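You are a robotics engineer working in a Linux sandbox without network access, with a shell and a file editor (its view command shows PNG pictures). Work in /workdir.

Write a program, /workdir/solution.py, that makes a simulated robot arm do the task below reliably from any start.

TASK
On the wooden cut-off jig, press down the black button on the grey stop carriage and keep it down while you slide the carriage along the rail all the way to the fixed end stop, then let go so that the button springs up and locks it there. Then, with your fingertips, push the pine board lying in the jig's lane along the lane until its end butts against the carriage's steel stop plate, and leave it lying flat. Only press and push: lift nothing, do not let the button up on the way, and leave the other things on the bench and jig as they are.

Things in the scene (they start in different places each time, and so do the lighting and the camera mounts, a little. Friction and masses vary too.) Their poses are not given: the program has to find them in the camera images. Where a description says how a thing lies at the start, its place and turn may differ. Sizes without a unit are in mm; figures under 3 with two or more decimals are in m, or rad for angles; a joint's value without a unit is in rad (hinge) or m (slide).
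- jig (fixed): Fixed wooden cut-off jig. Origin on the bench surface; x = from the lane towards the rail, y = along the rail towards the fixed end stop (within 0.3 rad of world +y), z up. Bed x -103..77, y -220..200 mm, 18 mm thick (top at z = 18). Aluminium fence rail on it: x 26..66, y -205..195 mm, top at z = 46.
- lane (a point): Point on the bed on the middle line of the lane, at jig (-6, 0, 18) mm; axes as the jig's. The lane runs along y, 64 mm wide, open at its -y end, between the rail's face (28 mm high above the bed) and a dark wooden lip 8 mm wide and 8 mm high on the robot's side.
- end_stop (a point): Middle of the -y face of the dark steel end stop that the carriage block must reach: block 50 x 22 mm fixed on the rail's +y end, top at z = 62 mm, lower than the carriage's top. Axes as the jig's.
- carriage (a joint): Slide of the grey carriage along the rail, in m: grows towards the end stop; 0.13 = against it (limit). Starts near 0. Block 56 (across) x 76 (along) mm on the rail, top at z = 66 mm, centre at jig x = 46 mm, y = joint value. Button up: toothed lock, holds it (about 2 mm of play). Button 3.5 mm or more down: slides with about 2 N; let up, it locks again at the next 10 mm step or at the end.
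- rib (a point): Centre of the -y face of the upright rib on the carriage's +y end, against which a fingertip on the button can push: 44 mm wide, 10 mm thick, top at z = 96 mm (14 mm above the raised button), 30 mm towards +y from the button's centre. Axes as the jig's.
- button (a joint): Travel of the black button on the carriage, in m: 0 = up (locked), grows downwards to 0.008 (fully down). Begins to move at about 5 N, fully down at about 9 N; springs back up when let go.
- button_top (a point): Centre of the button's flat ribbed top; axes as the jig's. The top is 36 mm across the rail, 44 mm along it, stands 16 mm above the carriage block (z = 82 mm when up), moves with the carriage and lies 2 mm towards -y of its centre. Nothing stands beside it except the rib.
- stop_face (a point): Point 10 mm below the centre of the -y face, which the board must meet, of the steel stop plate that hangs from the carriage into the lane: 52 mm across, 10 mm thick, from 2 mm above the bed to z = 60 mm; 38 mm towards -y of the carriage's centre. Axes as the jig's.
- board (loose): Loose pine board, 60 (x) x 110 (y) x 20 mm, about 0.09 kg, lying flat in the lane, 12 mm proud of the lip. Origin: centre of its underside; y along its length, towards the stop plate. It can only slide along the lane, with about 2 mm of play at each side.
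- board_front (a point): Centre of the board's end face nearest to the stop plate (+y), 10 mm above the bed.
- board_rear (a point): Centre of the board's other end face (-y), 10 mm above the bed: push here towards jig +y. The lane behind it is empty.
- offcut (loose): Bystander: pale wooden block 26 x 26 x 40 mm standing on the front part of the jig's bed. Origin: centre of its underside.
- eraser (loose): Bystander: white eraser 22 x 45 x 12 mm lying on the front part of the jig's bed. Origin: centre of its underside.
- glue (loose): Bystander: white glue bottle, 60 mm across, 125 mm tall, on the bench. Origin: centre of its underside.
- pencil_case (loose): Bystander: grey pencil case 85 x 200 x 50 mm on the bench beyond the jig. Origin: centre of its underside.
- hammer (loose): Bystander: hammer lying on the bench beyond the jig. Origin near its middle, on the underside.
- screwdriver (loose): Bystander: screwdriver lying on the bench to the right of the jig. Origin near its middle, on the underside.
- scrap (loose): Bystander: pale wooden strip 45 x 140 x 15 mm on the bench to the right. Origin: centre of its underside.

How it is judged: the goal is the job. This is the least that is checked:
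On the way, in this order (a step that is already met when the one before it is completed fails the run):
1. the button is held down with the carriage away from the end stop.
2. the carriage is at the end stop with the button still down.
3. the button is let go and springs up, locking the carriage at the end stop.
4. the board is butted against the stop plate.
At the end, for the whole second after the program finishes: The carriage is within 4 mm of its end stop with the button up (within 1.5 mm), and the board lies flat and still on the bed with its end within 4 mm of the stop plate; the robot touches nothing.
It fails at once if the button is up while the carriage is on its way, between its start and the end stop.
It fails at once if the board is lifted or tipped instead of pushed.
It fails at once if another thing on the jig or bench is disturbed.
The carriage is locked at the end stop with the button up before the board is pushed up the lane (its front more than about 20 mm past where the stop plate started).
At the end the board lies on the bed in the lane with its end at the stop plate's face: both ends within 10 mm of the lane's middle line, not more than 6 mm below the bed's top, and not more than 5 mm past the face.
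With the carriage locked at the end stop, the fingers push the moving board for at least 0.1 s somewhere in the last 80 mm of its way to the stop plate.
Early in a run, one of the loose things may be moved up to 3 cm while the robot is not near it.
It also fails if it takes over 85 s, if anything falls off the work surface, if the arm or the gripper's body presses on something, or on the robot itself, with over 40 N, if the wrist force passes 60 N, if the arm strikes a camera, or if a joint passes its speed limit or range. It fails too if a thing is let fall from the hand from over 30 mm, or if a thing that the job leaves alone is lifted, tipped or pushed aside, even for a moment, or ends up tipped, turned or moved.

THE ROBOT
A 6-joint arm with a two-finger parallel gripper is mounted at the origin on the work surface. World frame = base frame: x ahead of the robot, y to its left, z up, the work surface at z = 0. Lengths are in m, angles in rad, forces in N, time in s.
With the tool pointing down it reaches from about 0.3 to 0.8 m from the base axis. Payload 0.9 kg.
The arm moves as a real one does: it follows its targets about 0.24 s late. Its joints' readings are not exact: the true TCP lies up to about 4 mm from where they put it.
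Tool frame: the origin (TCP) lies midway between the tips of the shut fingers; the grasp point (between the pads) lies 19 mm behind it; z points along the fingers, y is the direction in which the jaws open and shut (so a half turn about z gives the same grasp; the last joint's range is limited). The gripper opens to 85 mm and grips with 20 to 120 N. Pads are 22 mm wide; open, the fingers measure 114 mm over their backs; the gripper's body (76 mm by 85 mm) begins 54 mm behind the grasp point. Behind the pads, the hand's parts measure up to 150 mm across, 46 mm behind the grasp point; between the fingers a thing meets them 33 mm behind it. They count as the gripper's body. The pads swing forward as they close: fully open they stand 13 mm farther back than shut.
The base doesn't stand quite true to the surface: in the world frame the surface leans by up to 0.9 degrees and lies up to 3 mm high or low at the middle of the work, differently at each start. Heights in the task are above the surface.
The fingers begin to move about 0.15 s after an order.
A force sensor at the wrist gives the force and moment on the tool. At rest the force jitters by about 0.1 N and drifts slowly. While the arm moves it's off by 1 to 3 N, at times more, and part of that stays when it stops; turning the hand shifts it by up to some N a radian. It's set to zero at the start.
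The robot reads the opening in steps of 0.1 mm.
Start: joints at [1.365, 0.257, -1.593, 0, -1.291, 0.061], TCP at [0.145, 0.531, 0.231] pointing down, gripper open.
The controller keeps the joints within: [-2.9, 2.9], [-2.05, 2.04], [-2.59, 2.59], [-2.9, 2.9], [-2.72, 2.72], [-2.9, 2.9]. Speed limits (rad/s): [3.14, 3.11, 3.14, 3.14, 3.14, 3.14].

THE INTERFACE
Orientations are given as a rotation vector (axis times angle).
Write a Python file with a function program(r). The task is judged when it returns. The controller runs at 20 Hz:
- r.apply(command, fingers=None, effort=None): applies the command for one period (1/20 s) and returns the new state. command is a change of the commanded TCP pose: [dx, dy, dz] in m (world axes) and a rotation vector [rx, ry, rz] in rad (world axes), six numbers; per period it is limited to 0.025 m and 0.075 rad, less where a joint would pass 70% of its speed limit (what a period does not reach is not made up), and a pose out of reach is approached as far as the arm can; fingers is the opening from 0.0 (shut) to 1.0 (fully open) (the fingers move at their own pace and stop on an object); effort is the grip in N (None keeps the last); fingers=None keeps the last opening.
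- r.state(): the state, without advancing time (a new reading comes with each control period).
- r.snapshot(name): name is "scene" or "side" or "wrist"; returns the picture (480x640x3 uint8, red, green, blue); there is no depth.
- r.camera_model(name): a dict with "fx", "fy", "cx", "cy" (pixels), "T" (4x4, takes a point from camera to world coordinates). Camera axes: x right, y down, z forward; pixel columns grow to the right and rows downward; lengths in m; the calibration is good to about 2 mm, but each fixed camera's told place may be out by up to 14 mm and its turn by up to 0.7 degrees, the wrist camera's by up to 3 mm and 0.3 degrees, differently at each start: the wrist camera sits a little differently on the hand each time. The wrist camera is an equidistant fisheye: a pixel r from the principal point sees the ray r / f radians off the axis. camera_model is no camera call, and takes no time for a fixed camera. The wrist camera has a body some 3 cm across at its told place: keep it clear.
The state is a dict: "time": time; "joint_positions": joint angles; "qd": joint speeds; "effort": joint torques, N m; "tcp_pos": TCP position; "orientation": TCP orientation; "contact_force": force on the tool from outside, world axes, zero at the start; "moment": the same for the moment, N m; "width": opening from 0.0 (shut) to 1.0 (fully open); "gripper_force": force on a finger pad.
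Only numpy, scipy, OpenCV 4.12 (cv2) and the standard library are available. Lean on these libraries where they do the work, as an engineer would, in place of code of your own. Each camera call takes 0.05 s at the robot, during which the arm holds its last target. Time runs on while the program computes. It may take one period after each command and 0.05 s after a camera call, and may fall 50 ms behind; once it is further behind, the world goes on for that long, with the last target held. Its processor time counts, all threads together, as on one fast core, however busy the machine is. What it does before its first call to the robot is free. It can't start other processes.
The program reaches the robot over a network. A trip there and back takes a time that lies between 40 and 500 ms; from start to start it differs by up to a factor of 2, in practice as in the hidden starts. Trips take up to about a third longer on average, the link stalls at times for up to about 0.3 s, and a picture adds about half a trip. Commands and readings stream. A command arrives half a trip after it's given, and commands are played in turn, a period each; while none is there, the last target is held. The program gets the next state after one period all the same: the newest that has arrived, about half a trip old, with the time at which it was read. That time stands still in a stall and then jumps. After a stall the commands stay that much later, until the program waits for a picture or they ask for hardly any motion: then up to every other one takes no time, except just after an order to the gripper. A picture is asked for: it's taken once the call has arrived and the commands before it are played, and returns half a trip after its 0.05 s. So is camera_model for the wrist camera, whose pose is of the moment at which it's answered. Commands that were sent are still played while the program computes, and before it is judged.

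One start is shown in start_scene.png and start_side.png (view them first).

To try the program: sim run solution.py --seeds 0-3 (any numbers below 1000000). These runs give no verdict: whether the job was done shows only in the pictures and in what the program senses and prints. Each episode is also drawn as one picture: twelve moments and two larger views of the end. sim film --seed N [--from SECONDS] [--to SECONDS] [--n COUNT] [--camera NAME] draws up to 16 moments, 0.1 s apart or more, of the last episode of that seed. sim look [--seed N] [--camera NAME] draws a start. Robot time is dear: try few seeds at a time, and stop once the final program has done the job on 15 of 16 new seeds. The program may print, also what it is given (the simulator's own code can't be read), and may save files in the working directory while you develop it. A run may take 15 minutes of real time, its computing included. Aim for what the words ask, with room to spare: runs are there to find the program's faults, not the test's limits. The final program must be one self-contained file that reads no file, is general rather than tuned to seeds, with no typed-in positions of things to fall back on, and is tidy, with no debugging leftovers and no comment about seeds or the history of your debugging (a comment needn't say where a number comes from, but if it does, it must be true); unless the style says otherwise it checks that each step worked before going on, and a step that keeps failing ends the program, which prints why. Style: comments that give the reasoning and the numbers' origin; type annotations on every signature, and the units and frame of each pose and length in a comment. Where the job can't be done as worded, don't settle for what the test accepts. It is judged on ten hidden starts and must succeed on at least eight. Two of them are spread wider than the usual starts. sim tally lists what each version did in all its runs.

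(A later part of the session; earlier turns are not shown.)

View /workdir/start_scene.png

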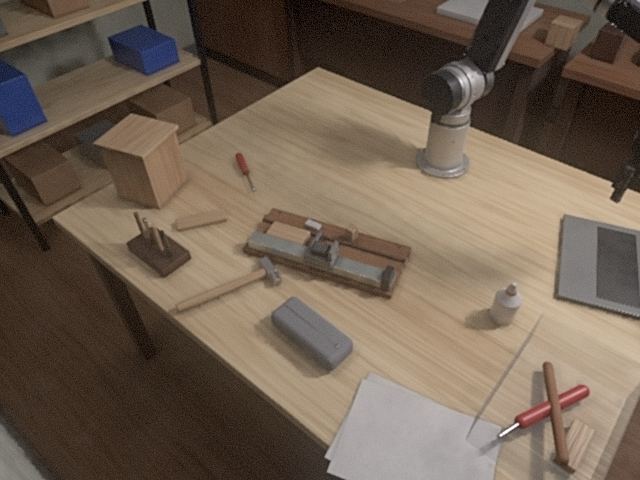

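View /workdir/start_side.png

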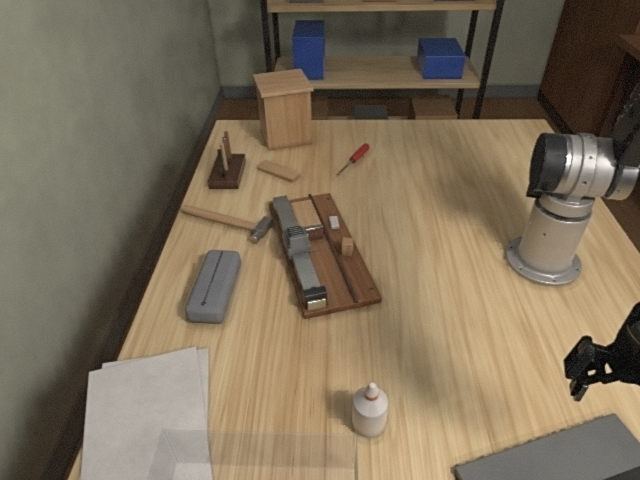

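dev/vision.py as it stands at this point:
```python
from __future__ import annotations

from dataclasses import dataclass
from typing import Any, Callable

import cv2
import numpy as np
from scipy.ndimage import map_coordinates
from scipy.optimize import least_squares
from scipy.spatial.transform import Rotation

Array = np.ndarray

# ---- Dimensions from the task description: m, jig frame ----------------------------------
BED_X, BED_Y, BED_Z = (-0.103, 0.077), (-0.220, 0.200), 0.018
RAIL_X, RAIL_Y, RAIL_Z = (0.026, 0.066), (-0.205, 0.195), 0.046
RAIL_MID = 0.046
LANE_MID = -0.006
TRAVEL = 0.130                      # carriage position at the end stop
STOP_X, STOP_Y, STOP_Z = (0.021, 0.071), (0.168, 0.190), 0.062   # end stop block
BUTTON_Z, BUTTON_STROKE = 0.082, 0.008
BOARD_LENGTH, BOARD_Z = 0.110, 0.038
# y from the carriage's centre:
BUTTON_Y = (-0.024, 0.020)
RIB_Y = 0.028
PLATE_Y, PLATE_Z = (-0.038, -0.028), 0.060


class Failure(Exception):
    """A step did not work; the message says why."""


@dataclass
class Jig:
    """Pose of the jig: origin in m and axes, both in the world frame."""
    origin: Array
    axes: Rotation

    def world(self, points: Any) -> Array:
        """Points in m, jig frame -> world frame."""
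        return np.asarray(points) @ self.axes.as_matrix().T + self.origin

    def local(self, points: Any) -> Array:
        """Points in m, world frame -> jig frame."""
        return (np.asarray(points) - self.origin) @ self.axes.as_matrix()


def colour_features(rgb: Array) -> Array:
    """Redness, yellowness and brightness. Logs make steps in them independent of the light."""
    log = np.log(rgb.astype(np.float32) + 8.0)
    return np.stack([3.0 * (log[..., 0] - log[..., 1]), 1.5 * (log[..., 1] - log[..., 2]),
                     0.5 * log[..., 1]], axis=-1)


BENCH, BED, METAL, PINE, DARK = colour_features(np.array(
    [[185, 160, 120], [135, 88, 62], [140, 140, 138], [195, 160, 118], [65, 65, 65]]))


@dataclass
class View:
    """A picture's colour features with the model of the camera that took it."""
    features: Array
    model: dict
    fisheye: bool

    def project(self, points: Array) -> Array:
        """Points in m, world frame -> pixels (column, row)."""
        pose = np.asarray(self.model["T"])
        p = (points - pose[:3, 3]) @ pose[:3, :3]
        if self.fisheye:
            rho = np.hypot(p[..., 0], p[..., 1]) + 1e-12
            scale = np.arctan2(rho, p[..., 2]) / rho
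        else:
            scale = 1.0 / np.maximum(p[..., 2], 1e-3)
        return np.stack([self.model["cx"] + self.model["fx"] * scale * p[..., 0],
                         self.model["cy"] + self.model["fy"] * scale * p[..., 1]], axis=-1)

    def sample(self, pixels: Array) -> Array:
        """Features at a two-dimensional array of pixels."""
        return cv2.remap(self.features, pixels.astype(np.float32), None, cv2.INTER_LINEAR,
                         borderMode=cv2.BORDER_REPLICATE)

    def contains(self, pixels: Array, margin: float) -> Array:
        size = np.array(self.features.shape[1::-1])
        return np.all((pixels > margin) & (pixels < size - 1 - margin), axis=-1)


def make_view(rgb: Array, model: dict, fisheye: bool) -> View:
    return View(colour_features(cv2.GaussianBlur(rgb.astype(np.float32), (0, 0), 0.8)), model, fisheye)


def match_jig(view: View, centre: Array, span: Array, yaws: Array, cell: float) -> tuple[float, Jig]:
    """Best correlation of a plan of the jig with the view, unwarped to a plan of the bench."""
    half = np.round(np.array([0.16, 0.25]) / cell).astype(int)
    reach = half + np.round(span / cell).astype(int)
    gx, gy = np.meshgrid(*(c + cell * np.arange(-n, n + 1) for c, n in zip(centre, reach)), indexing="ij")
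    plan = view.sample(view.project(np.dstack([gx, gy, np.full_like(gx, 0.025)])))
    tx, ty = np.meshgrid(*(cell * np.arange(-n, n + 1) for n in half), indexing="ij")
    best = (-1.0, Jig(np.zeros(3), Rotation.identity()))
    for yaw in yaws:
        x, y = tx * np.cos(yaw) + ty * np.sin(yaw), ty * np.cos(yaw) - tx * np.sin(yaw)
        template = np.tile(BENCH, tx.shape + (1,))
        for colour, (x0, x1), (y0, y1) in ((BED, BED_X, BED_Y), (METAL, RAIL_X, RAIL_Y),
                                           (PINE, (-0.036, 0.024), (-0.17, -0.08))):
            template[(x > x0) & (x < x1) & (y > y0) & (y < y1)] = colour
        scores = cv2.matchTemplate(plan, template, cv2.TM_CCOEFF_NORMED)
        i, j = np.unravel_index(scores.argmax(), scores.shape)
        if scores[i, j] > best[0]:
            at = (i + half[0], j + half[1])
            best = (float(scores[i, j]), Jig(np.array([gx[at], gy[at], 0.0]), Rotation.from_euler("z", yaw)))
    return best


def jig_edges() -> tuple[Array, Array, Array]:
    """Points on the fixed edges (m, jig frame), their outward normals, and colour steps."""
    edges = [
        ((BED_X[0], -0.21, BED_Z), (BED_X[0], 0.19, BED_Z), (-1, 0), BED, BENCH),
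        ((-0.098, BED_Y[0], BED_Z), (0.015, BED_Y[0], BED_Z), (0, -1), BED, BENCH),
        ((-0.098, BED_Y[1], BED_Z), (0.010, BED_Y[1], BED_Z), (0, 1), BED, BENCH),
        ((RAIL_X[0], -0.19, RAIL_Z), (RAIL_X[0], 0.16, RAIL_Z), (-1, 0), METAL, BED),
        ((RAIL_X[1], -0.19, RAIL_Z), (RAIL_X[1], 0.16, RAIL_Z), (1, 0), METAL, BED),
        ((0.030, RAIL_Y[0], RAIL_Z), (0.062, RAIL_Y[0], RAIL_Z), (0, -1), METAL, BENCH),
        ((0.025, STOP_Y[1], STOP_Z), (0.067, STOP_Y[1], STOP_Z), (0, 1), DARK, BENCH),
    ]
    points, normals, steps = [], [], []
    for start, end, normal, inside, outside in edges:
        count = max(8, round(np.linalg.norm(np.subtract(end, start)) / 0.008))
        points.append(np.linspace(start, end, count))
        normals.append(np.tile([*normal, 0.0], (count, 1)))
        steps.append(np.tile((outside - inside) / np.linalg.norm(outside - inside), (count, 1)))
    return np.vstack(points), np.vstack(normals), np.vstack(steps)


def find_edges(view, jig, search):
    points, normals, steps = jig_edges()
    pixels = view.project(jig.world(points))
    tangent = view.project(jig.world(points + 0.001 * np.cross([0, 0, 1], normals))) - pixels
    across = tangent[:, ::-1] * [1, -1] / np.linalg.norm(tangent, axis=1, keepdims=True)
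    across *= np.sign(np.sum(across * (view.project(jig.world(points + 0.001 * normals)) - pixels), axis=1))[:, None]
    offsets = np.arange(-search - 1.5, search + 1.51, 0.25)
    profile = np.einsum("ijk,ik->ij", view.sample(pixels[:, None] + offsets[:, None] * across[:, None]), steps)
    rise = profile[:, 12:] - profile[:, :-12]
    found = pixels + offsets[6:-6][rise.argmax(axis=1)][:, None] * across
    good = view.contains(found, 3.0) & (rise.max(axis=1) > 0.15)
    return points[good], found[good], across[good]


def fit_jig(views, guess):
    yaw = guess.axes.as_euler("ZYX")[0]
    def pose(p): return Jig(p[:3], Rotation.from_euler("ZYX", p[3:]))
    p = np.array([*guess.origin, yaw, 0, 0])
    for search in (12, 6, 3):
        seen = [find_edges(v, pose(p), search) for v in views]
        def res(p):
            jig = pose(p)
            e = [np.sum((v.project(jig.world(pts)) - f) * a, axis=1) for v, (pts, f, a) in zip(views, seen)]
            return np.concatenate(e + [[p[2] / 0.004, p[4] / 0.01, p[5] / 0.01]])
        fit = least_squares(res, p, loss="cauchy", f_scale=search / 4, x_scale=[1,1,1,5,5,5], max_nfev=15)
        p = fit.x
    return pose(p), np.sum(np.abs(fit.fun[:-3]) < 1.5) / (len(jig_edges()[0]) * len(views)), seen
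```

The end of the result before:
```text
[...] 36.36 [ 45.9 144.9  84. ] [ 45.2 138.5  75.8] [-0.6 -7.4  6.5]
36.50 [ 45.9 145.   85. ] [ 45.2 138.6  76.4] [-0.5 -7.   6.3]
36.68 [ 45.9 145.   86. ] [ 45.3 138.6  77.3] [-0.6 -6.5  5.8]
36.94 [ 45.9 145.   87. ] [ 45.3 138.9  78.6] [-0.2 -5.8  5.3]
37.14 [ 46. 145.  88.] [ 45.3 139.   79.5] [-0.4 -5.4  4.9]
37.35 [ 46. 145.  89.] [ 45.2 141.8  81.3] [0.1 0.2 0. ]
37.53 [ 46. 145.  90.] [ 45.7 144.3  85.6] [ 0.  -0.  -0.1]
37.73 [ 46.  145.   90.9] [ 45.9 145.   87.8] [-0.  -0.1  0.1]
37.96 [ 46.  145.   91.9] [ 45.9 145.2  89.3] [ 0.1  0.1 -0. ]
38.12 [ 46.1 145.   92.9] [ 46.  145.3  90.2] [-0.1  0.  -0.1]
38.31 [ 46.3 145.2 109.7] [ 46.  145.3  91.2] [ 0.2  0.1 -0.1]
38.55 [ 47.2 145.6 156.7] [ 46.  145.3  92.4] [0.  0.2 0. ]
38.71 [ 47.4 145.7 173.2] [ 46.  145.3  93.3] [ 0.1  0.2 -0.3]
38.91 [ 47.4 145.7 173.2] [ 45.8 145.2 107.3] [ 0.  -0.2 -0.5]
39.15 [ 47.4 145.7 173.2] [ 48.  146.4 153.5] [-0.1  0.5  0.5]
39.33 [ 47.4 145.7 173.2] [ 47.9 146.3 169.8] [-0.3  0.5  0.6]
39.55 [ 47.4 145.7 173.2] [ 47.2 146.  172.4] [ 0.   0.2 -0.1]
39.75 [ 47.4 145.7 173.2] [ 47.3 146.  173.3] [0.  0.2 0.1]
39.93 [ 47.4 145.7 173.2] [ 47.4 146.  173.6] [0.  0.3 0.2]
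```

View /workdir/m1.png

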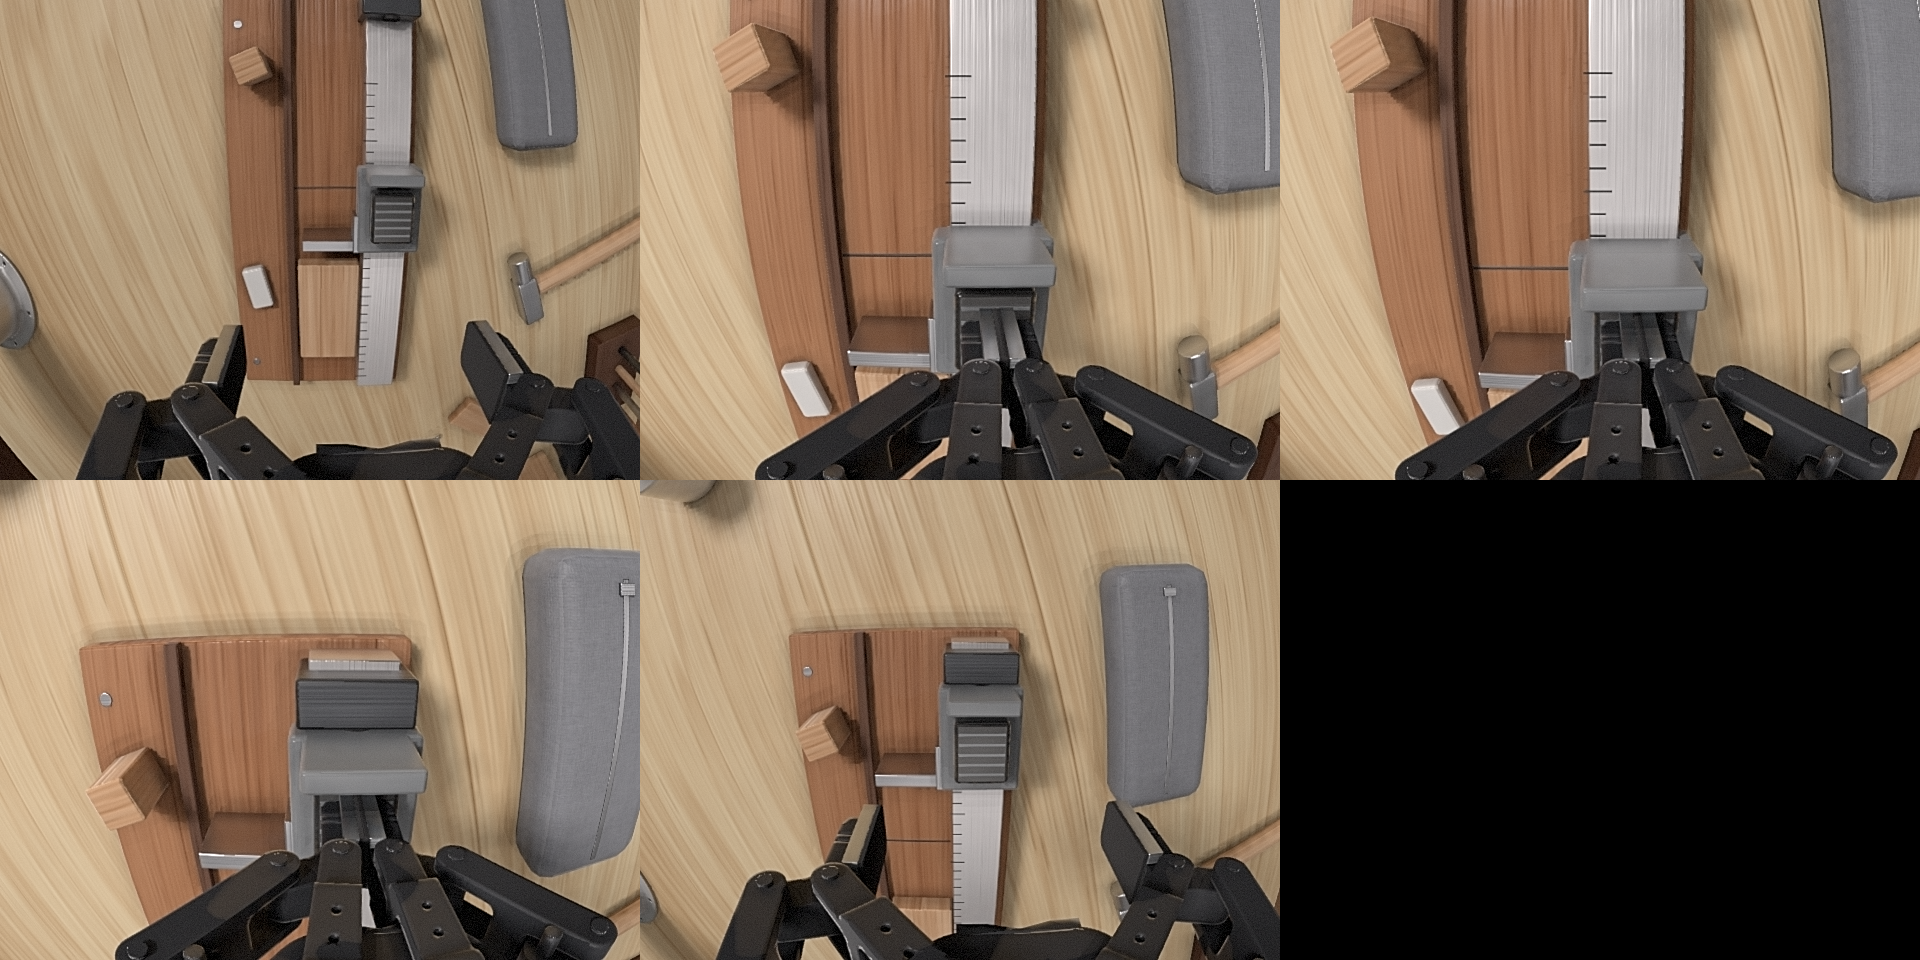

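```bash
cd /workdir; cat > solution.py <<'E'
"""Set the stop carriage of a cut-off jig, then butt the board against its stop plate.

The fixed cameras find the jig roughly. The wrist camera then fits the jig's known edges and
measures the carriage and the board. What a picture cannot give to a millimetre (the button's
height, the arrival at the end stop and at the plate) is found by touch. Everything is done
with the shut fingertips, their narrow side leading, so that they push with a flat face.

Units are m, rad, N and s. The world frame is the robot's base frame. The jig frame has its
origin on the bench, x from the lane to the rail, y towards the end stop and z up.
"""
from dataclasses import dataclass
from typing import Any, Iterator, Optional

import cv2
import numpy as np
from scipy.optimize import least_squares
from scipy.spatial.transform import Rotation

Array = np.ndarray

# ---- From the task description: m, jig frame ---------------------------------------------
BED_X, BED_Y, BED_Z = (-0.103, 0.077), (-0.220, 0.200), 0.018
RAIL_X, RAIL_Y, RAIL_Z = (0.026, 0.066), (-0.205, 0.195), 0.046
RAIL_MID, LANE_MID = 0.046, -0.006          # x of the two middle lines
END_STOP_BACK, END_STOP_Z = 0.190, 0.062    # y of the end stop's far face, z of its top
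CARRIAGE_END = 0.130                        # y of the carriage's centre at the end stop
BUTTON_Z, BUTTON_STROKE = 0.082, 0.008
RIB_Y, RIB_Z = 0.028, 0.096                 # near face (y from the carriage's centre) and top
PLATE_Y, PLATE_Z = -0.038, 0.060            # near face (y from the carriage's centre) and top
PLATE_THICKNESS = 0.010
BOARD_LENGTH, BOARD_Z = 0.110, 0.038
HALF_PAD = 0.011                            # m, from the TCP to the pads' leading side
PERIOD, TIME_LIMIT = 0.05, 85.0             # s

# ---- Clearances and speeds ---------------------------------------------------------------
# Camera mount (3 mm, 0.3 degrees) and edge fit (about 2 mm) add up to about this, in m.
SIGHT_ERROR = 0.007
# TCP in m, jig frame. From the first, the wrist camera sees the whole jig between the open
# fingers; from the second it looks straight down on the board's starting stretch of lane.
SURVEY_POINT = (0.0, 0.010, 0.270)
BOARD_VIEW_POINT = (0.0, -0.190, 0.190)
SAFE_Z = RIB_Z + 0.030                      # m, jig frame: fingertips clear all of the jig
PUSH_Z = (BED_Z + BOARD_Z) / 2              # m, jig frame: 10 mm to spare up and down
# Link, stall and the arm's lag can delay a stop by 1.2 s. At PROBE_SPEED the overrun (6 mm)
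# fits in the button's stroke; at CREEP_SPEED it adds some 13 N at the 3.5 N/mm that I
# measured for the arm along the rail. All in m/s.
PROBE_SPEED, CREEP_SPEED = 0.005, 0.003
SLIDE_SPEED, PUSH_SPEED, FREE_SPEED = 0.025, 0.040, 0.30

# ---- Forces, N ---------------------------------------------------------------------------
TOUCH_FORCE = 3.0       # below the button's 5 N preload, above the sensor's error when slow
HOLD_FORCE = 13.0       # the button bottoms at 9 N; the rest covers the sensor's error
BLOCKED_FORCE = 4.0     # rise above the sliding force that means a hard stop
JAM_FORCE = 10.0        # several times what the carriage (2 N) or the board (1 N) needs
STIFFNESS_Z = 11e3      # N/m, measured by pressing on the bottomed button
HOLD_GAIN = 0.45 / STIFFNESS_Z   # m/s per N: 0.45 per second is stable with 1.2 s of delay

TOLERANCE = 0.003       # m, for the checks by camera; the job allows 4 mm
TRIES = 3


class Failure(Exception):
    """A step did not work; the message says why."""


# ==========================================================================================
# Seeing
# ==========================================================================================
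@dataclass
class Jig:
    """Pose of the jig: its origin (m) and its axes, in the world frame."""
    origin: Array
    axes: Rotation

    def world(self, points: Any) -> Array:
        """Points in m, jig frame -> world frame."""
        return np.asarray(points) @ self.axes.as_matrix().T + self.origin

    def local(self, points: Array) -> Array:
        """Points in m, world frame -> jig frame."""
        return (points - self.origin) @ self.axes.as_matrix()

    @property
    def along(self) -> Array:
        """Unit vector along the rail, world frame."""
        return self.axes.as_matrix()[:, 1]

    @property
    def up(self) -> Array:
        """Unit normal of the bed, world frame."""
        return self.axes.as_matrix()[:, 2]

    @property
    def yaw(self) -> float:
        """Turn about world z, rad."""
        return float(self.axes.as_euler("ZYX")[0])


def colour_features(rgb: Array) -> Array:
    """Redness, yellowness and brightness, as logs so that their steps ignore the light level.

    Redness weighs most, as it best tells the bed from bench, pine and metal; brightness
    least, as shadows change it. The offset tames the noise of dark pixels.
    """
    red, green, blue = np.moveaxis(np.log(rgb.astype(np.float32) + 8.0), -1, 0)
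    return np.stack([3.0 * (red - green), 1.5 * (green - blue), 0.5 * green], axis=-1)


# Typical colours in the camera pictures. Only the differences between them are used.
BENCH, BED, METAL, PINE, DARK_STEEL = colour_features(np.array(
    [[185, 160, 120], [135, 88, 62], [140, 140, 138], [195, 160, 118], [65, 65, 65]]))


def unit(vectors: Array) -> Array:
    """Vectors scaled to length one."""
    return vectors / np.linalg.norm(vectors, axis=-1, keepdims=True)


class View:
    """A picture's colour features, with the model of the camera that took it."""

    def __init__(self, rgb: Array, model: dict, fisheye: bool) -> None:
        self.features = colour_features(cv2.GaussianBlur(rgb.astype(np.float32), (0, 0), 0.8))
        self.model = model
        self.fisheye = fisheye

    def project(self, points: Array) -> Array:
        """Points in m, world frame -> pixels (column, row)."""
        pose = np.asarray(self.model["T"])          # camera to world, m
        seen = (points - pose[:3, 3]) @ pose[:3, :3]
        if self.fisheye:
            off_axis = np.hypot(seen[..., 0], seen[..., 1]) + 1e-12
            scale = np.arctan2(off_axis, seen[..., 2]) / off_axis
        else:
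            scale = 1.0 / np.maximum(seen[..., 2], 1e-3)
        focal = np.array([self.model["fx"], self.model["fy"]])
        return seen[..., :2] * scale[..., None] * focal + [self.model["cx"], self.model["cy"]]

    def sample(self, pixels: Array) -> Array:
        """Features at a two-dimensional array of pixels."""
        return cv2.remap(self.features, pixels.astype(np.float32), None, cv2.INTER_LINEAR,
                         borderMode=cv2.BORDER_REPLICATE)

    def contains(self, pixels: Array) -> Array:
        """Which pixels lie inside the picture, a little clear of its border."""
        size = np.array(self.features.shape[1::-1])
        return np.all((pixels > 3) & (pixels < size - 4), axis=-1)


def match_jig(view: View, centre: Array, span: Array, yaws: Array,
              cell: float) -> tuple[float, Jig]:
    """Correlate a drawn plan of the jig with the view, unwarped to a plan of the bench.

    Tries origins within `span` of `centre` (x, y in m, world frame) on a grid of `cell` m,
    at each of `yaws` (rad). Returns the best correlation and its pose.
    """
    # Half size of the drawing: the bed and a margin of bench, 0.16 by 0.25 m.
    half = np.round(np.array([0.16, 0.25]) / cell).astype(int)
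    extent = half + np.round(span / cell).astype(int)
    world_x, world_y = np.meshgrid(
        *(mid + cell * np.arange(-n, n + 1) for mid, n in zip(centre, extent)), indexing="ij")
    height = np.full_like(world_x, (BED_Z + RAIL_Z) / 2)
    plan = view.sample(view.project(np.dstack([world_x, world_y, height])))
    dx, dy = np.meshgrid(*(cell * np.arange(-n, n + 1) for n in half), indexing="ij")
    matches = []
    for yaw in yaws:
        x, y = dx * np.cos(yaw) + dy * np.sin(yaw), dy * np.cos(yaw) - dx * np.sin(yaw)
        drawing = np.tile(BENCH, x.shape + (1,))
        for colour, (x0, x1), (y0, y1) in ((BED, BED_X, BED_Y), (METAL, RAIL_X, RAIL_Y)):
            drawing[(x > x0) & (x < x1) & (y > y0) & (y < y1)] = colour
        scores = cv2.matchTemplate(plan, drawing, cv2.TM_CCOEFF_NORMED)
        at = tuple(np.unravel_index(scores.argmax(), scores.shape) + half)
        origin = np.array([world_x[at], world_y[at], 0.0])
        matches.append((float(scores.max()), Jig(origin, Rotation.from_euler("z", yaw))))
    return matches[int(np.argmax([score for score, _ in matches]))]


def jig_edges() -> tuple[Array, Array, Array]:
    """Points on the jig's fixed top edges (m, jig frame), outward normals and colour steps."""
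    # The edges stop short of the corners, and of where the rail hides the bed's ends.
    edges = [  # start, end, outward normal, colour inside, colour outside
        ((BED_X[0], -0.21, BED_Z), (BED_X[0], 0.19, BED_Z), (-1, 0, 0), BED, BENCH),
        ((-0.098, BED_Y[0], BED_Z), (0.015, BED_Y[0], BED_Z), (0, -1, 0), BED, BENCH),
        ((-0.098, BED_Y[1], BED_Z), (0.010, BED_Y[1], BED_Z), (0, 1, 0), BED, BENCH),
        ((RAIL_X[0], -0.19, RAIL_Z), (RAIL_X[0], 0.16, RAIL_Z), (-1, 0, 0), METAL, BED),
        ((RAIL_X[1], -0.19, RAIL_Z), (RAIL_X[1], 0.16, RAIL_Z), (1, 0, 0), METAL, BED),
        ((0.030, RAIL_Y[0], RAIL_Z), (0.062, RAIL_Y[0], RAIL_Z), (0, -1, 0), METAL, BENCH),
        ((0.025, END_STOP_BACK, END_STOP_Z), (0.067, END_STOP_BACK, END_STOP_Z), (0, 1, 0),
         DARK_STEEL, BENCH),
    ]
    points, normals, steps = [], [], []
    for start, end, normal, inside, outside in edges:
        count = max(8, round(np.linalg.norm(np.subtract(end, start)) / 0.008))
        points.append(np.linspace(start, end, count))
        normals.append(np.tile(normal, (count, 1)))
        steps.append(np.tile(unit(outside - inside), (count, 1)))
    return np.vstack(points), np.vstack(normals), np.vstack(steps)


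def find_edges(view: View, jig: Jig, search: float) -> tuple[Array, Array, Array]:
    """Look `search` pixels to each side of the predicted edges for the expected colour step.

    Returns the model points in view (m, jig frame), the pixels at which they were found and
    the edges' normals in the picture.
    """
    points, normals, steps = jig_edges()
    pixels = view.project(jig.world(points))
    tangents = view.project(jig.world(points + 0.001 * np.cross([0, 0, 1], normals))) - pixels
    across = unit(tangents[:, ::-1] * [-1, 1])      # outwards, for a camera above the jig
    # A step is measured over 3 pixels (12 samples), about the blur of an edge.
    offsets = np.arange(-search - 1.5, search + 1.51, 0.25)
    lines = view.sample(pixels[:, None] + offsets[:, None] * across[:, None])
    profiles = np.einsum("ijk,ik->ij", lines, steps)
    rises = profiles[:, 12:] - profiles[:, :-12]
    found = pixels + offsets[6:-6][rises.argmax(axis=1)][:, None] * across
    visible = view.contains(found)
    return points[visible], found[visible], across[visible]


def fit_jig(view: View, guess: Jig) -> tuple[float, Jig]:
    """Refine the jig's pose on its edges. Returns the share of them that fit, and the pose."""

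    def pose(values: Array) -> Jig:
        """Origin (m), then yaw, pitch and roll (rad), world frame."""
        return Jig(values[:3], Rotation.from_euler("ZYX", values[3:]))

    def misfit(values: Array, points: Array, found: Array, across: Array) -> Array:
        """Edge errors in pixels, then priors: the bench is level within 4 mm and 0.01 rad."""
        errors = np.sum((view.project(pose(values).world(points)) - found) * across, axis=1)
        return np.r_[errors, values[2] / 0.004, values[4:] / 0.01]

    values = np.r_[guess.origin, guess.axes.as_euler("ZYX")]
    for search in (12.0, 6.0, 3.0):
        # The robust loss discards edges hidden by the carriage, the offcut or the fingers.
        fit = least_squares(misfit, values, args=find_edges(view, pose(values), search),
                            loss="cauchy", f_scale=search / 4, x_scale="jac", max_nfev=20)
        values = fit.x
    edge_errors = fit.fun[:-3]
    share = np.sum(np.abs(edge_errors) < 1.0) / max(len(edge_errors), 50)
    return float(share), pose(values)


def lane_steps(view: View, jig: Jig, ys: Array, z: float, colour: Array) -> Array:
    """Rise of `colour` towards +y at each of `ys` in the lane at height `z` (m, jig frame)."""
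    # Compares 3 mm strips on both sides, over the middle 32 mm of the lane.
    xs = LANE_MID + np.linspace(-0.016, 0.016, 17)
    rise = np.zeros(len(ys))
    for offset in np.linspace(-0.0025, 0.0025, 6):
        x, y = np.meshgrid(xs, ys + offset)
        strip = view.sample(view.project(jig.world(np.dstack([x, y, np.full_like(x, z)]))))
        rise += np.sign(offset) * np.mean(strip @ unit(colour), axis=1) / 3
    return rise


def measure_carriage(view: View, jig: Jig) -> Optional[float]:
    """y of the carriage's centre (m, jig frame), from the grey top of its stop plate."""
    ys = np.arange(-0.04, CARRIAGE_END + 0.01, 0.00025)
    grey = (METAL - BED) * [1, 1, 0]                # steel's brightness depends on the light
    near = lane_steps(view, jig, ys + PLATE_Y, PLATE_Z, grey)
    far = -lane_steps(view, jig, ys + PLATE_Y + PLATE_THICKNESS, PLATE_Z, grey)
    best = np.argmax(near + far)
    clear = near[best] + far[best] > 0.5 * np.linalg.norm(grey)   # a quarter of the ideal
    return float(ys[best]) if clear else None


def measure_board(view: View, jig: Jig, lowest: float, carriage: float) -> Optional[float]:
    """y of the board's rear end, between `lowest` and the stop plate (all m, jig frame)."""
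    ys = np.arange(lowest, carriage + PLATE_Y - BOARD_LENGTH + TOLERANCE, 0.00025)
    pale = PINE - BED
    # Either end may show no step (against the bench or the plate), so one is enough.
    rear = lane_steps(view, jig, ys, BOARD_Z, pale).clip(min=0)
    front = (-lane_steps(view, jig, ys + BOARD_LENGTH, BOARD_Z, pale)).clip(min=0)
    best = np.argmax(rear + front)
    clear = rear[best] + front[best] > 0.3 * np.linalg.norm(pale)
    return float(ys[best]) if clear else None


# ==========================================================================================
# Moving
# ==========================================================================================
class Arm:
    """The robot, with a record of the commanded TCP pose, since commands are relative."""

    def __init__(self, robot: Any) -> None:
        self.robot = robot
        self.state = robot.state()
        self.target = self.position                                       # m, world frame
        self.attitude = Rotation.from_rotvec(self.state["orientation"])   # tool to world
        self.bias = np.zeros(3)                                           # N, world axes

    @property
    def position(self) -> Array:
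        """Measured TCP in m, world frame."""
        return np.array(self.state["tcp_pos"])

    @property
    def force(self) -> Array:
        """Force on the tool since the last tare, in N, world axes."""
        return np.asarray(self.state["contact_force"]) - self.bias

    def tare(self) -> None:
        """Zero the force; the hand must be at rest and free."""
        self.bias = np.array(self.state["contact_force"])

    def step(self, shift: Array, turn: Any = (0, 0, 0), fingers: Optional[float] = None) -> None:
        """One period: `shift` in m and `turn` as a rotation vector in rad, world axes."""
        # A middling grip keeps the shut fingers rigid enough to push with.
        self.state = self.robot.apply(np.r_[shift, turn], fingers=fingers, effort=60.0)
        self.target = self.target + shift
        self.attitude = Rotation.from_rotvec(turn) * self.attitude

    def settle(self) -> None:
        """Wait until the readings show the result of all that was commanded."""
        self.robot.camera_model("wrist")    # answered only once earlier commands are played
        for _ in range(10):                 # twice the arm's lag
            self.step(np.zeros(3))

    def glide(self, goal: Array, attitude: Optional[Rotation] = None,
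              fingers: Optional[float] = None, speed: float = FREE_SPEED) -> None:
        """Smooth straight move to `goal` (m, world frame), peaking at `speed` m/s or 1 rad/s."""
        shift = goal - self.target
        turn = np.zeros(3) if attitude is None else (attitude * self.attitude.inv()).as_rotvec()
        duration = np.pi / 2 * max(np.linalg.norm(shift) / speed, np.linalg.norm(turn), 0.25)
        progress = (1 - np.cos(np.linspace(0, np.pi, int(duration / PERIOD) + 2))) / 2
        for share in np.diff(progress):
            self.step(share * shift, share * turn, fingers)

    def arrive(self) -> None:
        """Settle in free space, and check that the arm is where it was sent."""
        for _ in range(TRIES):
            self.settle()
            if np.linalg.norm(self.position - self.target) < 0.005:   # joint friction: 2 mm
                return
        raise Failure(f"the arm does not reach {np.round(self.target, 3)}")

    def line(self, direction: Array, distance: float, speed: float) -> Iterator[Array]:
        """Each period's shift (m, world axes) for `distance` m at a steady `speed` m/s."""
        count = max(0, int(np.ceil(distance / (speed * PERIOD))))
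        for _ in range(count):
            yield direction * distance / count

    def feel(self, direction: Array, distance: float, speed: float, limit: float) -> bool:
        """Move `distance` m along `direction` (world); True if `limit` N stopped it."""
        for shift in self.line(direction, distance, speed):
            self.step(shift)
            if -self.force @ direction > limit:
                return True
        return False

    def look(self, camera: str) -> View:
        """Take a picture; for the wrist camera the arm must be at rest."""
        return View(self.robot.snapshot(camera), self.robot.camera_model(camera),
                    fisheye=camera == "wrist")


def hand_attitude(jig: Jig) -> Rotation:
    """Tool to world: fingers down, jaws across the rail, wrist camera on the end stop's side."""
    return Rotation.from_euler("ZX", [jig.yaw + np.pi / 2, np.pi])


def rise(arm: Arm, jig: Jig) -> None:
    """Go straight up until the fingertips are clear of everything on the jig."""
    arm.glide(arm.target + jig.up * max(0.0, SAFE_Z - jig.local(arm.target)[2]))


def hover(arm: Arm, jig: Jig, x: float, y: float, z: float) -> None:
    """Bring the shut fingertips down to (x, y, z) (m, jig frame), and zero the force there."""
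    arm.glide(jig.world([x, y, SAFE_Z]), hand_attitude(jig), fingers=0.0)
    for _ in range(40):                     # up to 2 s for the fingers to shut
        if arm.state["width"] < 0.03:
            break
        arm.step(np.zeros(3))
    else:
        raise Failure("the fingers do not shut")
    arm.glide(jig.world([x, y, z]), speed=0.10)
    arm.arrive()
    arm.tare()


# ==========================================================================================
# The job
# ==========================================================================================
def inspect(arm: Arm, jig: Jig, point: tuple[float, float, float],
            rough: bool = False) -> tuple[View, Jig]:
    """Look from `point` (TCP in m, jig frame) and fit the jig anew to that picture.

    With `rough`, the pose may be several cm out, and is first searched for in the picture.
    """
    for _ in range(TRIES):
        arm.glide(jig.world(point), hand_attitude(jig), fingers=1.0)
        arm.arrive()
        view = arm.look("wrist")
        guess = jig
        if rough:
            _, guess = match_jig(view, jig.origin[:2], np.array([0.08, 0.08]),
                                 jig.yaw + np.linspace(-0.12, 0.12, 9), cell=0.005)
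        share, fitted = fit_jig(view, guess)
        if share > 0.5:
            return view, fitted
        jig, rough = guess, True
    raise Failure("the jig's edges do not show in the wrist camera")


def find_jig(arm: Arm) -> tuple[View, Jig]:
    """Find the jig; returns the wrist camera's survey of it, and its pose."""
    # Search the arm's reach in front of it (x 0.3..0.8, y within 0.4 m, world frame), and
    # somewhat more than the 0.3 rad by which the jig may be turned.
    matches = [match_jig(arm.look(camera), np.array([0.55, 0.0]), np.array([0.25, 0.40]),
                         np.linspace(-0.45, 0.45, 16), cell=0.008) for camera in ("side", "scene")]
    score, jig = matches[int(np.argmax([score for score, _ in matches]))]
    if score < 0.35:
        raise Failure("the fixed cameras do not show the jig")
    view, jig = inspect(arm, jig, SURVEY_POINT, rough=True)
    if np.linalg.norm(jig.local(arm.target) - SURVEY_POINT) > 0.02:   # an end may be cut off
        view, jig = inspect(arm, jig, SURVEY_POINT)
    return view, jig


def locate_carriage(arm: Arm, view: View, jig: Jig) -> float:
    """y of the carriage (m, jig frame) in a survey, which is repeated if it is unclear."""
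    for _ in range(TRIES):
        carriage = measure_carriage(view, jig)
        if carriage is not None:
            return carriage
        view, jig = inspect(arm, jig, SURVEY_POINT)
    raise Failure("the carriage's stop plate does not show in the wrist camera")


def press_button(arm: Arm, jig: Jig, carriage: float) -> float:
    """Press the button of the carriage at y = `carriage` fully down and keep it there.

    Returns the TCP's z at the first touch. Both are in m, jig frame.
    """
    # As near the rib as is safe: should the fingertips slip, the rib soon catches them.
    y = carriage + RIB_Y - HALF_PAD - SIGHT_ERROR - 0.002
    for _ in range(TRIES):
        hover(arm, jig, RAIL_MID, y, BUTTON_Z + SIGHT_ERROR + 0.002)
        top = jig.local(arm.position)[2]
        for shift in arm.line(-jig.up, 2 * SIGHT_ERROR + BUTTON_STROKE + 0.002, PROBE_SPEED):
            arm.step(shift)
            if arm.force @ jig.up > TOUCH_FORCE:
                break
            top = jig.local(arm.position)[2]    # the last free reading: a stall errs upwards
        else:
            continue
        # Going by depth from the touch, not by force, avoids ramming the bottom of the stroke.
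        depth = BUTTON_STROKE + HOLD_FORCE / STIFFNESS_Z
        arm.glide(arm.target + jig.up * (top - depth - jig.local(arm.target)[2]), speed=0.012)
        arm.settle()
        # Half way down (7 N) the lock is already open, at 3.5 mm.
        if top - jig.local(arm.position)[2] > 0.006 and arm.force @ jig.up > 7.0:
            return float(top)
    raise Failure("the button does not go down")


def slide_held(arm: Arm, jig: Jig, distance: float, speed: float, limit: float) -> bool:
    """Slide `distance` m along the rail, keeping HOLD_FORCE on; True if `limit` N stopped it."""
    for shift in arm.line(jig.along, distance, speed):
        # The height follows the force, since the rail's slope is known only to about 0.01.
        arm.step(shift + jig.up * HOLD_GAIN * (arm.force @ jig.up - HOLD_FORCE) * PERIOD)
        if -arm.force @ jig.along > limit:
            return True
    return False


def slide_carriage(arm: Arm, jig: Jig, carriage: float) -> None:
    """Slide the carriage from y = `carriage` (m, jig frame) until the end stop blocks it."""
    # The TCP's y at the end (m, jig frame). It rests on the carriage's travel alone, so the
    # camera's mounting error drops out.
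    end = jig.local(arm.position)[1] + CARRIAGE_END - carriage
    slide_held(arm, jig, end - TOLERANCE - jig.local(arm.target)[1], SLIDE_SPEED, JAM_FORCE)
    drag = float(np.clip(-arm.force @ jig.along, 2.0, 5.0))      # N, nominally 2
    for _ in range(TRIES):
        # 30 mm allows for the arm's lag and for the fingertips slipping up to the rib.
        blocked = slide_held(arm, jig, 0.030, CREEP_SPEED, drag + BLOCKED_FORCE)
        arm.settle()
        blocked = blocked and -arm.force @ jig.along > drag + BLOCKED_FORCE / 2
        if blocked and jig.local(arm.position)[1] > end - 2 * TOLERANCE:
            return
        if blocked:
            raise Failure("the carriage jams short of the end stop")
    raise Failure("the carriage meets no end stop")


def release_button(arm: Arm, jig: Jig) -> None:
    """Let the button up, and check that it follows the fingertips."""
    bottom = jig.local(arm.position)[2]                          # m, jig frame
    # Keep the target 1.5 mm ahead: the carriage stays against the stop until it has locked,
    # yet the hand does not spring forward as it comes free.
    lead = (arm.target - arm.position) @ jig.along
    arm.glide(arm.target - jig.along * max(0.0, lead - 0.0015))
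    readings = []                                                # z (m, jig frame), force (N)
    for shift in arm.line(jig.up, 0.024, 0.012):
        arm.step(shift)
        readings.append((jig.local(arm.position)[2], arm.force @ jig.up))
    rise(arm, jig)
    # The spring pushes with 5 N or more all the way up, unless the button sticks.
    if any(z < bottom + BUTTON_STROKE / 2 and force < 1.0 for z, force in readings):
        raise Failure("the button does not spring up")


def locate_board(arm: Arm, jig: Jig, carriage: float) -> float:
    """y of the board's rear end, with the carriage at y = `carriage` (both m, jig frame)."""
    for _ in range(TRIES):
        view, fitted = inspect(arm, jig, BOARD_VIEW_POINT)
        rear = measure_board(view, fitted, BED_Y[0] - 0.02, carriage)   # it may overhang
        if rear is not None:
            return rear
    raise Failure("the board does not show in the lane")


def push_board(arm: Arm, jig: Jig, rear: float) -> None:
    """Push the board, whose rear end is at y = `rear` (m, jig frame), against the plate."""
    # 5 mm more than the sight error, so that the fingers cannot land on the board.
    hover(arm, jig, LANE_MID, rear - HALF_PAD - SIGHT_ERROR - 0.005, BOARD_Z + SIGHT_ERROR)
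    if arm.feel(-jig.up, BOARD_Z + SIGHT_ERROR - PUSH_Z, 2 * PROBE_SPEED, BLOCKED_FORCE):
        raise Failure("something is in the way behind the board")
    end = CARRIAGE_END + PLATE_Y - BOARD_LENGTH - HALF_PAD       # the TCP's y, m, jig frame
    # The first stretch is slower, to meet the board without knocking it ahead.
    for y, speed in ((rear, PUSH_SPEED / 2), (end, PUSH_SPEED)):
        distance = min(y, end - SIGHT_ERROR) - jig.local(arm.target)[1]
        if arm.feel(jig.along, distance, speed, JAM_FORCE):
            break
    else:
        drag = float(np.clip(-arm.force @ jig.along, 0.0, 3.0))  # N, nominally under 1
        arm.feel(jig.along, 2 * SIGHT_ERROR + 0.008, CREEP_SPEED, drag + BLOCKED_FORCE)
    # Back off before rising, or friction would lift the board's end.
    arm.glide(arm.target - jig.along * 0.018, speed=0.03)
    rise(arm, jig)


def butt_board(arm: Arm, jig: Jig, carriage: float) -> None:
    """Push the board until the camera shows it at the plate (`carriage`: y in m, jig frame)."""
    rear = locate_board(arm, jig, carriage)
    for _ in range(TRIES):
        push_board(arm, jig, rear)
        view, fitted = inspect(arm, jig, SURVEY_POINT)
        carriage = locate_carriage(arm, view, fitted)
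        rear = measure_board(view, fitted, rear - TOLERANCE, carriage)
        if rear is None:
            raise Failure("the board does not show in the lane after the push")
        gap = carriage + PLATE_Y - BOARD_LENGTH - rear           # m, along the lane
        if gap < TOLERANCE:
            print(f"done: carriage at {carriage * 1e3:.1f} mm, gap to the board {gap * 1e3:.1f} mm")
            return
        if arm.state["time"] > TIME_LIMIT - 22.0:                # no time for another push
            break
    raise Failure(f"the board stays {gap * 1e3:.1f} mm short of the stop plate")


def do_job(arm: Arm, view: View, jig: Jig) -> None:
    """Set the carriage, check it, then butt the board; `view` is a survey of the jig."""
    carriage = locate_carriage(arm, view, jig)
    top = press_button(arm, jig, carriage)
    slide_carriage(arm, jig, carriage)
    release_button(arm, jig)
    carriage = locate_carriage(arm, *inspect(arm, jig, SURVEY_POINT))
    if abs(carriage - CARRIAGE_END) > TOLERANCE:
        raise Failure(f"the carriage is locked at {carriage * 1e3:.1f} mm, not at the end stop")
    # The touch on the button gave the jig's height as the fingertips feel it.
    felt = Jig(jig.origin + jig.up * (top - BUTTON_Z), jig.axes)
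    butt_board(arm, felt, carriage)


def program(r: Any) -> None:
    """Do the job, or say why not and leave the hand clear of the jig."""
    arm = Arm(r)
    jig = None
    try:
        view, jig = find_jig(arm)
        do_job(arm, view, jig)
    except Failure as failure:
        print(f"stopped: {failure}")
        if jig is not None:
            rise(arm, jig)
            arm.settle()
E
cat > dev/t2.py <<'E'
import sys,pickle,glob,time; sys.path.insert(0,'.')
from solution import *
np.set_printoptions(precision=4,suppress=True)
for f in sorted(glob.glob('data/g_*')):
    V,c,W=pickle.load(open(f,'rb'))
    for im,m,_ in V[::-1]:
        s,j=match_jig(View(im,m,False),np.array([.55,0]),np.array([.25,.4]),np.linspace(-.45,.45,16),.008); print(round(s,2),j.origin,j.yaw)
    vs=[View(w[0],w[1],True) for w in W]
    s,j=match_jig(vs[0],j.origin[:2],np.array([.08,.08]),j.yaw+np.linspace(-.12,.12,9),.005); print('w',s,j.origin,j.yaw)
    for v in vs:
        q,J=fit_jig(v,j); print(round(q,2),J.origin,J.axes.as_euler('ZYX'),measure_carriage(v,J),measure_board(v,J,-.24,0))
    print('bad',fit_jig(vs[0],Jig(j.origin+[.03,.04,0],j.axes))[0],fit_jig(vs[0],Jig(j.origin+[.0,.04,0],j.axes))[0],fit_jig(vs[0],Jig(j.origin+[.2,.04,0],j.axes))[0])
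E
python3 dev/t2.py
cat > dev/wrap.py <<'E'

# ---------------- logging wrapper (development only)
import pickle as _pk
_prog=program; _EV=[]
def _trace(name,fmt):
    f=globals()[name]
    def g(*a,**k):
        out=f(*a,**k); _EV.append((name,_R.L[-1][0] if _R.L else 0,len(_R.L),fmt(out))); return out
    globals()[name]=g
class _Rec:
    def __init__(s,r): s.r=r; s.L=[]; s.pics=[]; s.c=np.array(r.state()['tcp_pos']); s.last=None
    def state(s): return s.r.state()
    def apply(s,c,**k):
        st=s.r.apply(c,**k); s.c=s.c+c[:3]; s.L.append(np.r_[st['time'],s.c,st['tcp_pos'],st['contact_force'],st['joint_positions']]); return st
    def snapshot(s,n): s.last=s.r.snapshot(n); return s.last
    def camera_model(s,n):
        m=s.r.camera_model(n)
        if s.last is not None: s.pics.append((s.last,m)); s.last=None
        return m
_J=[]
def _fj(o): return (round(o[0],2),np.round(o[1].origin*1e3,1).tolist(),np.round(o[1].axes.as_euler('ZYX'),3).tolist())
_mm=lambda o: None if o is None else round(o*1e3,1)
for _n,_f in dict(match_jig=_fj,fit_jig=_fj,measure_carriage=_mm,measure_board=_mm,press_button=_mm,slide_carriage=str,release_button=str,push_board=str,hover=str,find_jig=lambda o:_J.append(o[1])).items(): _trace(_n,_f)
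def program(r):
    global _R
    _R=_Rec(r)
    try: _prog(_R)
    finally:
        L=np.array(_R.L); J=_J[0] if _J else Jig(np.zeros(3),Rotation.identity()); Rm=J.axes.as_matrix(); i0=0
        for n,t,i,o in _EV:
            if n in('press_button','slide_carriage','release_button','push_board'):
                F=L[i0:i,7:10]@Rm; o=f"{o} Fmin {np.round(F.min(0),1)} Fmax {np.round(F.max(0),1)} at {np.round(J.local(L[i-1,4:7])*1e3,1)}"
                if n=='slide_carriage': z=J.local(L[i0:i,4:7])[:,2]*1e3; o+=f" z {z.min():.1f}..{z.max():.1f}"
                if n=='push_board': p=J.local(L[i0:i,4:7])*1e3; k=p[:,2]<40; o+=f" ymax {p[k,1].max():.1f} zmin {p[:,2].min():.1f}"
            if n not in('hover','find_jig'): print(f"{t:5.1f} {n} {o}")
            i0=i
        print('q6 min',L[:,-1].min().round(2))
        fn=f'data/r_{J.origin[0]:.3f}_{J.origin[1]:.3f}.pkl'; print(fn)
        _pk.dump((L,J.origin,Rm,_R.pics),open(fn,'wb'))
E
cat solution.py dev/wrap.py > logged.py
```

```text
0.42 [ 0.422 -0.16   0.   ] 0.21000000000000002
0.68 [ 0.406 -0.144  0.   ] 0.21000000000000002
w 0.6923720836639404 [ 0.416 -0.164  0.   ] 0.21000000000000002
0.9 [ 0.4165 -0.1723  0.0033] [0.2071 0.0002 0.0049] 0.0007500000000000354 -0.16399999999999992
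0.88 [ 0.4165 -0.1732  0.0034] [0.2091 0.0022 0.003 ] 0.0010000000000000356 -0.16349999999999992
0.64 [ 0.414  -0.1615  0.0018] [0.2076 0.0174 0.0055] None -0.16074999999999992
0.86 [ 0.417 -0.169  0.003] [ 0.2069 -0.0005  0.0049] 0.0007500000000000354 -0.16399999999999992
bad 0.4967741935483871 0.7692307692307693 0.3241758241758242
0.63 [0.486 0.    0.   ] -0.27
0.74 [0.51  0.016 0.   ] -0.33
w 0.7318899631500244 [ 0.51  -0.009  0.   ] -0.30000000000000004
0.85 [ 0.5062 -0.0152  0.005 ] [-0.2948 -0.0054  0.0152] 0.0005000000000000351 -0.1462499999999999
0.86 [ 0.5072 -0.0162  0.0042] [-0.2944 -0.0072  0.0035] -0.00024999999999996553 -0.16924999999999993
0.64 [ 0.5072 -0.0142  0.0042] [-0.2946 -0.0009  0.014 ] None -0.1514999999999999
0.84 [ 0.5053 -0.0144  0.0047] [-0.2961 -0.0046  0.0227] 0.0017500000000000362 -0.16924999999999993
bad 0.4473684210526316 0.759493670886076 0.5285714285714286
0.6 [ 0.566 -0.032  0.   ] -0.21
0.68 [ 0.582 -0.032  0.   ] -0.27
w 0.6732271909713745 [ 0.567 -0.062  0.   ] -0.27
0.82 [ 0.5622 -0.0729 -0.0007] [-0.2518 -0.0083  0.0151] 0.0002500000000000349 -0.17049999999999993
0.78 [ 0.5634 -0.0728  0.0017] [-0.2519 -0.0234  0.014 ] -0.0004999999999999657 -0.17874999999999994
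0.59 [ 0.5625 -0.0725 -0.0008] [-0.2454  0.0111  0.001 ] -0.000749999999999966 -0.1514999999999999
0.8 [ 0.5595 -0.0716 -0.0001] [-0.2519 -0.0085  0.0136] 0.0007500000000000354 -0.17324999999999993
bad 0.34065934065934067 0.7073170731707317 0.39436619718309857
```

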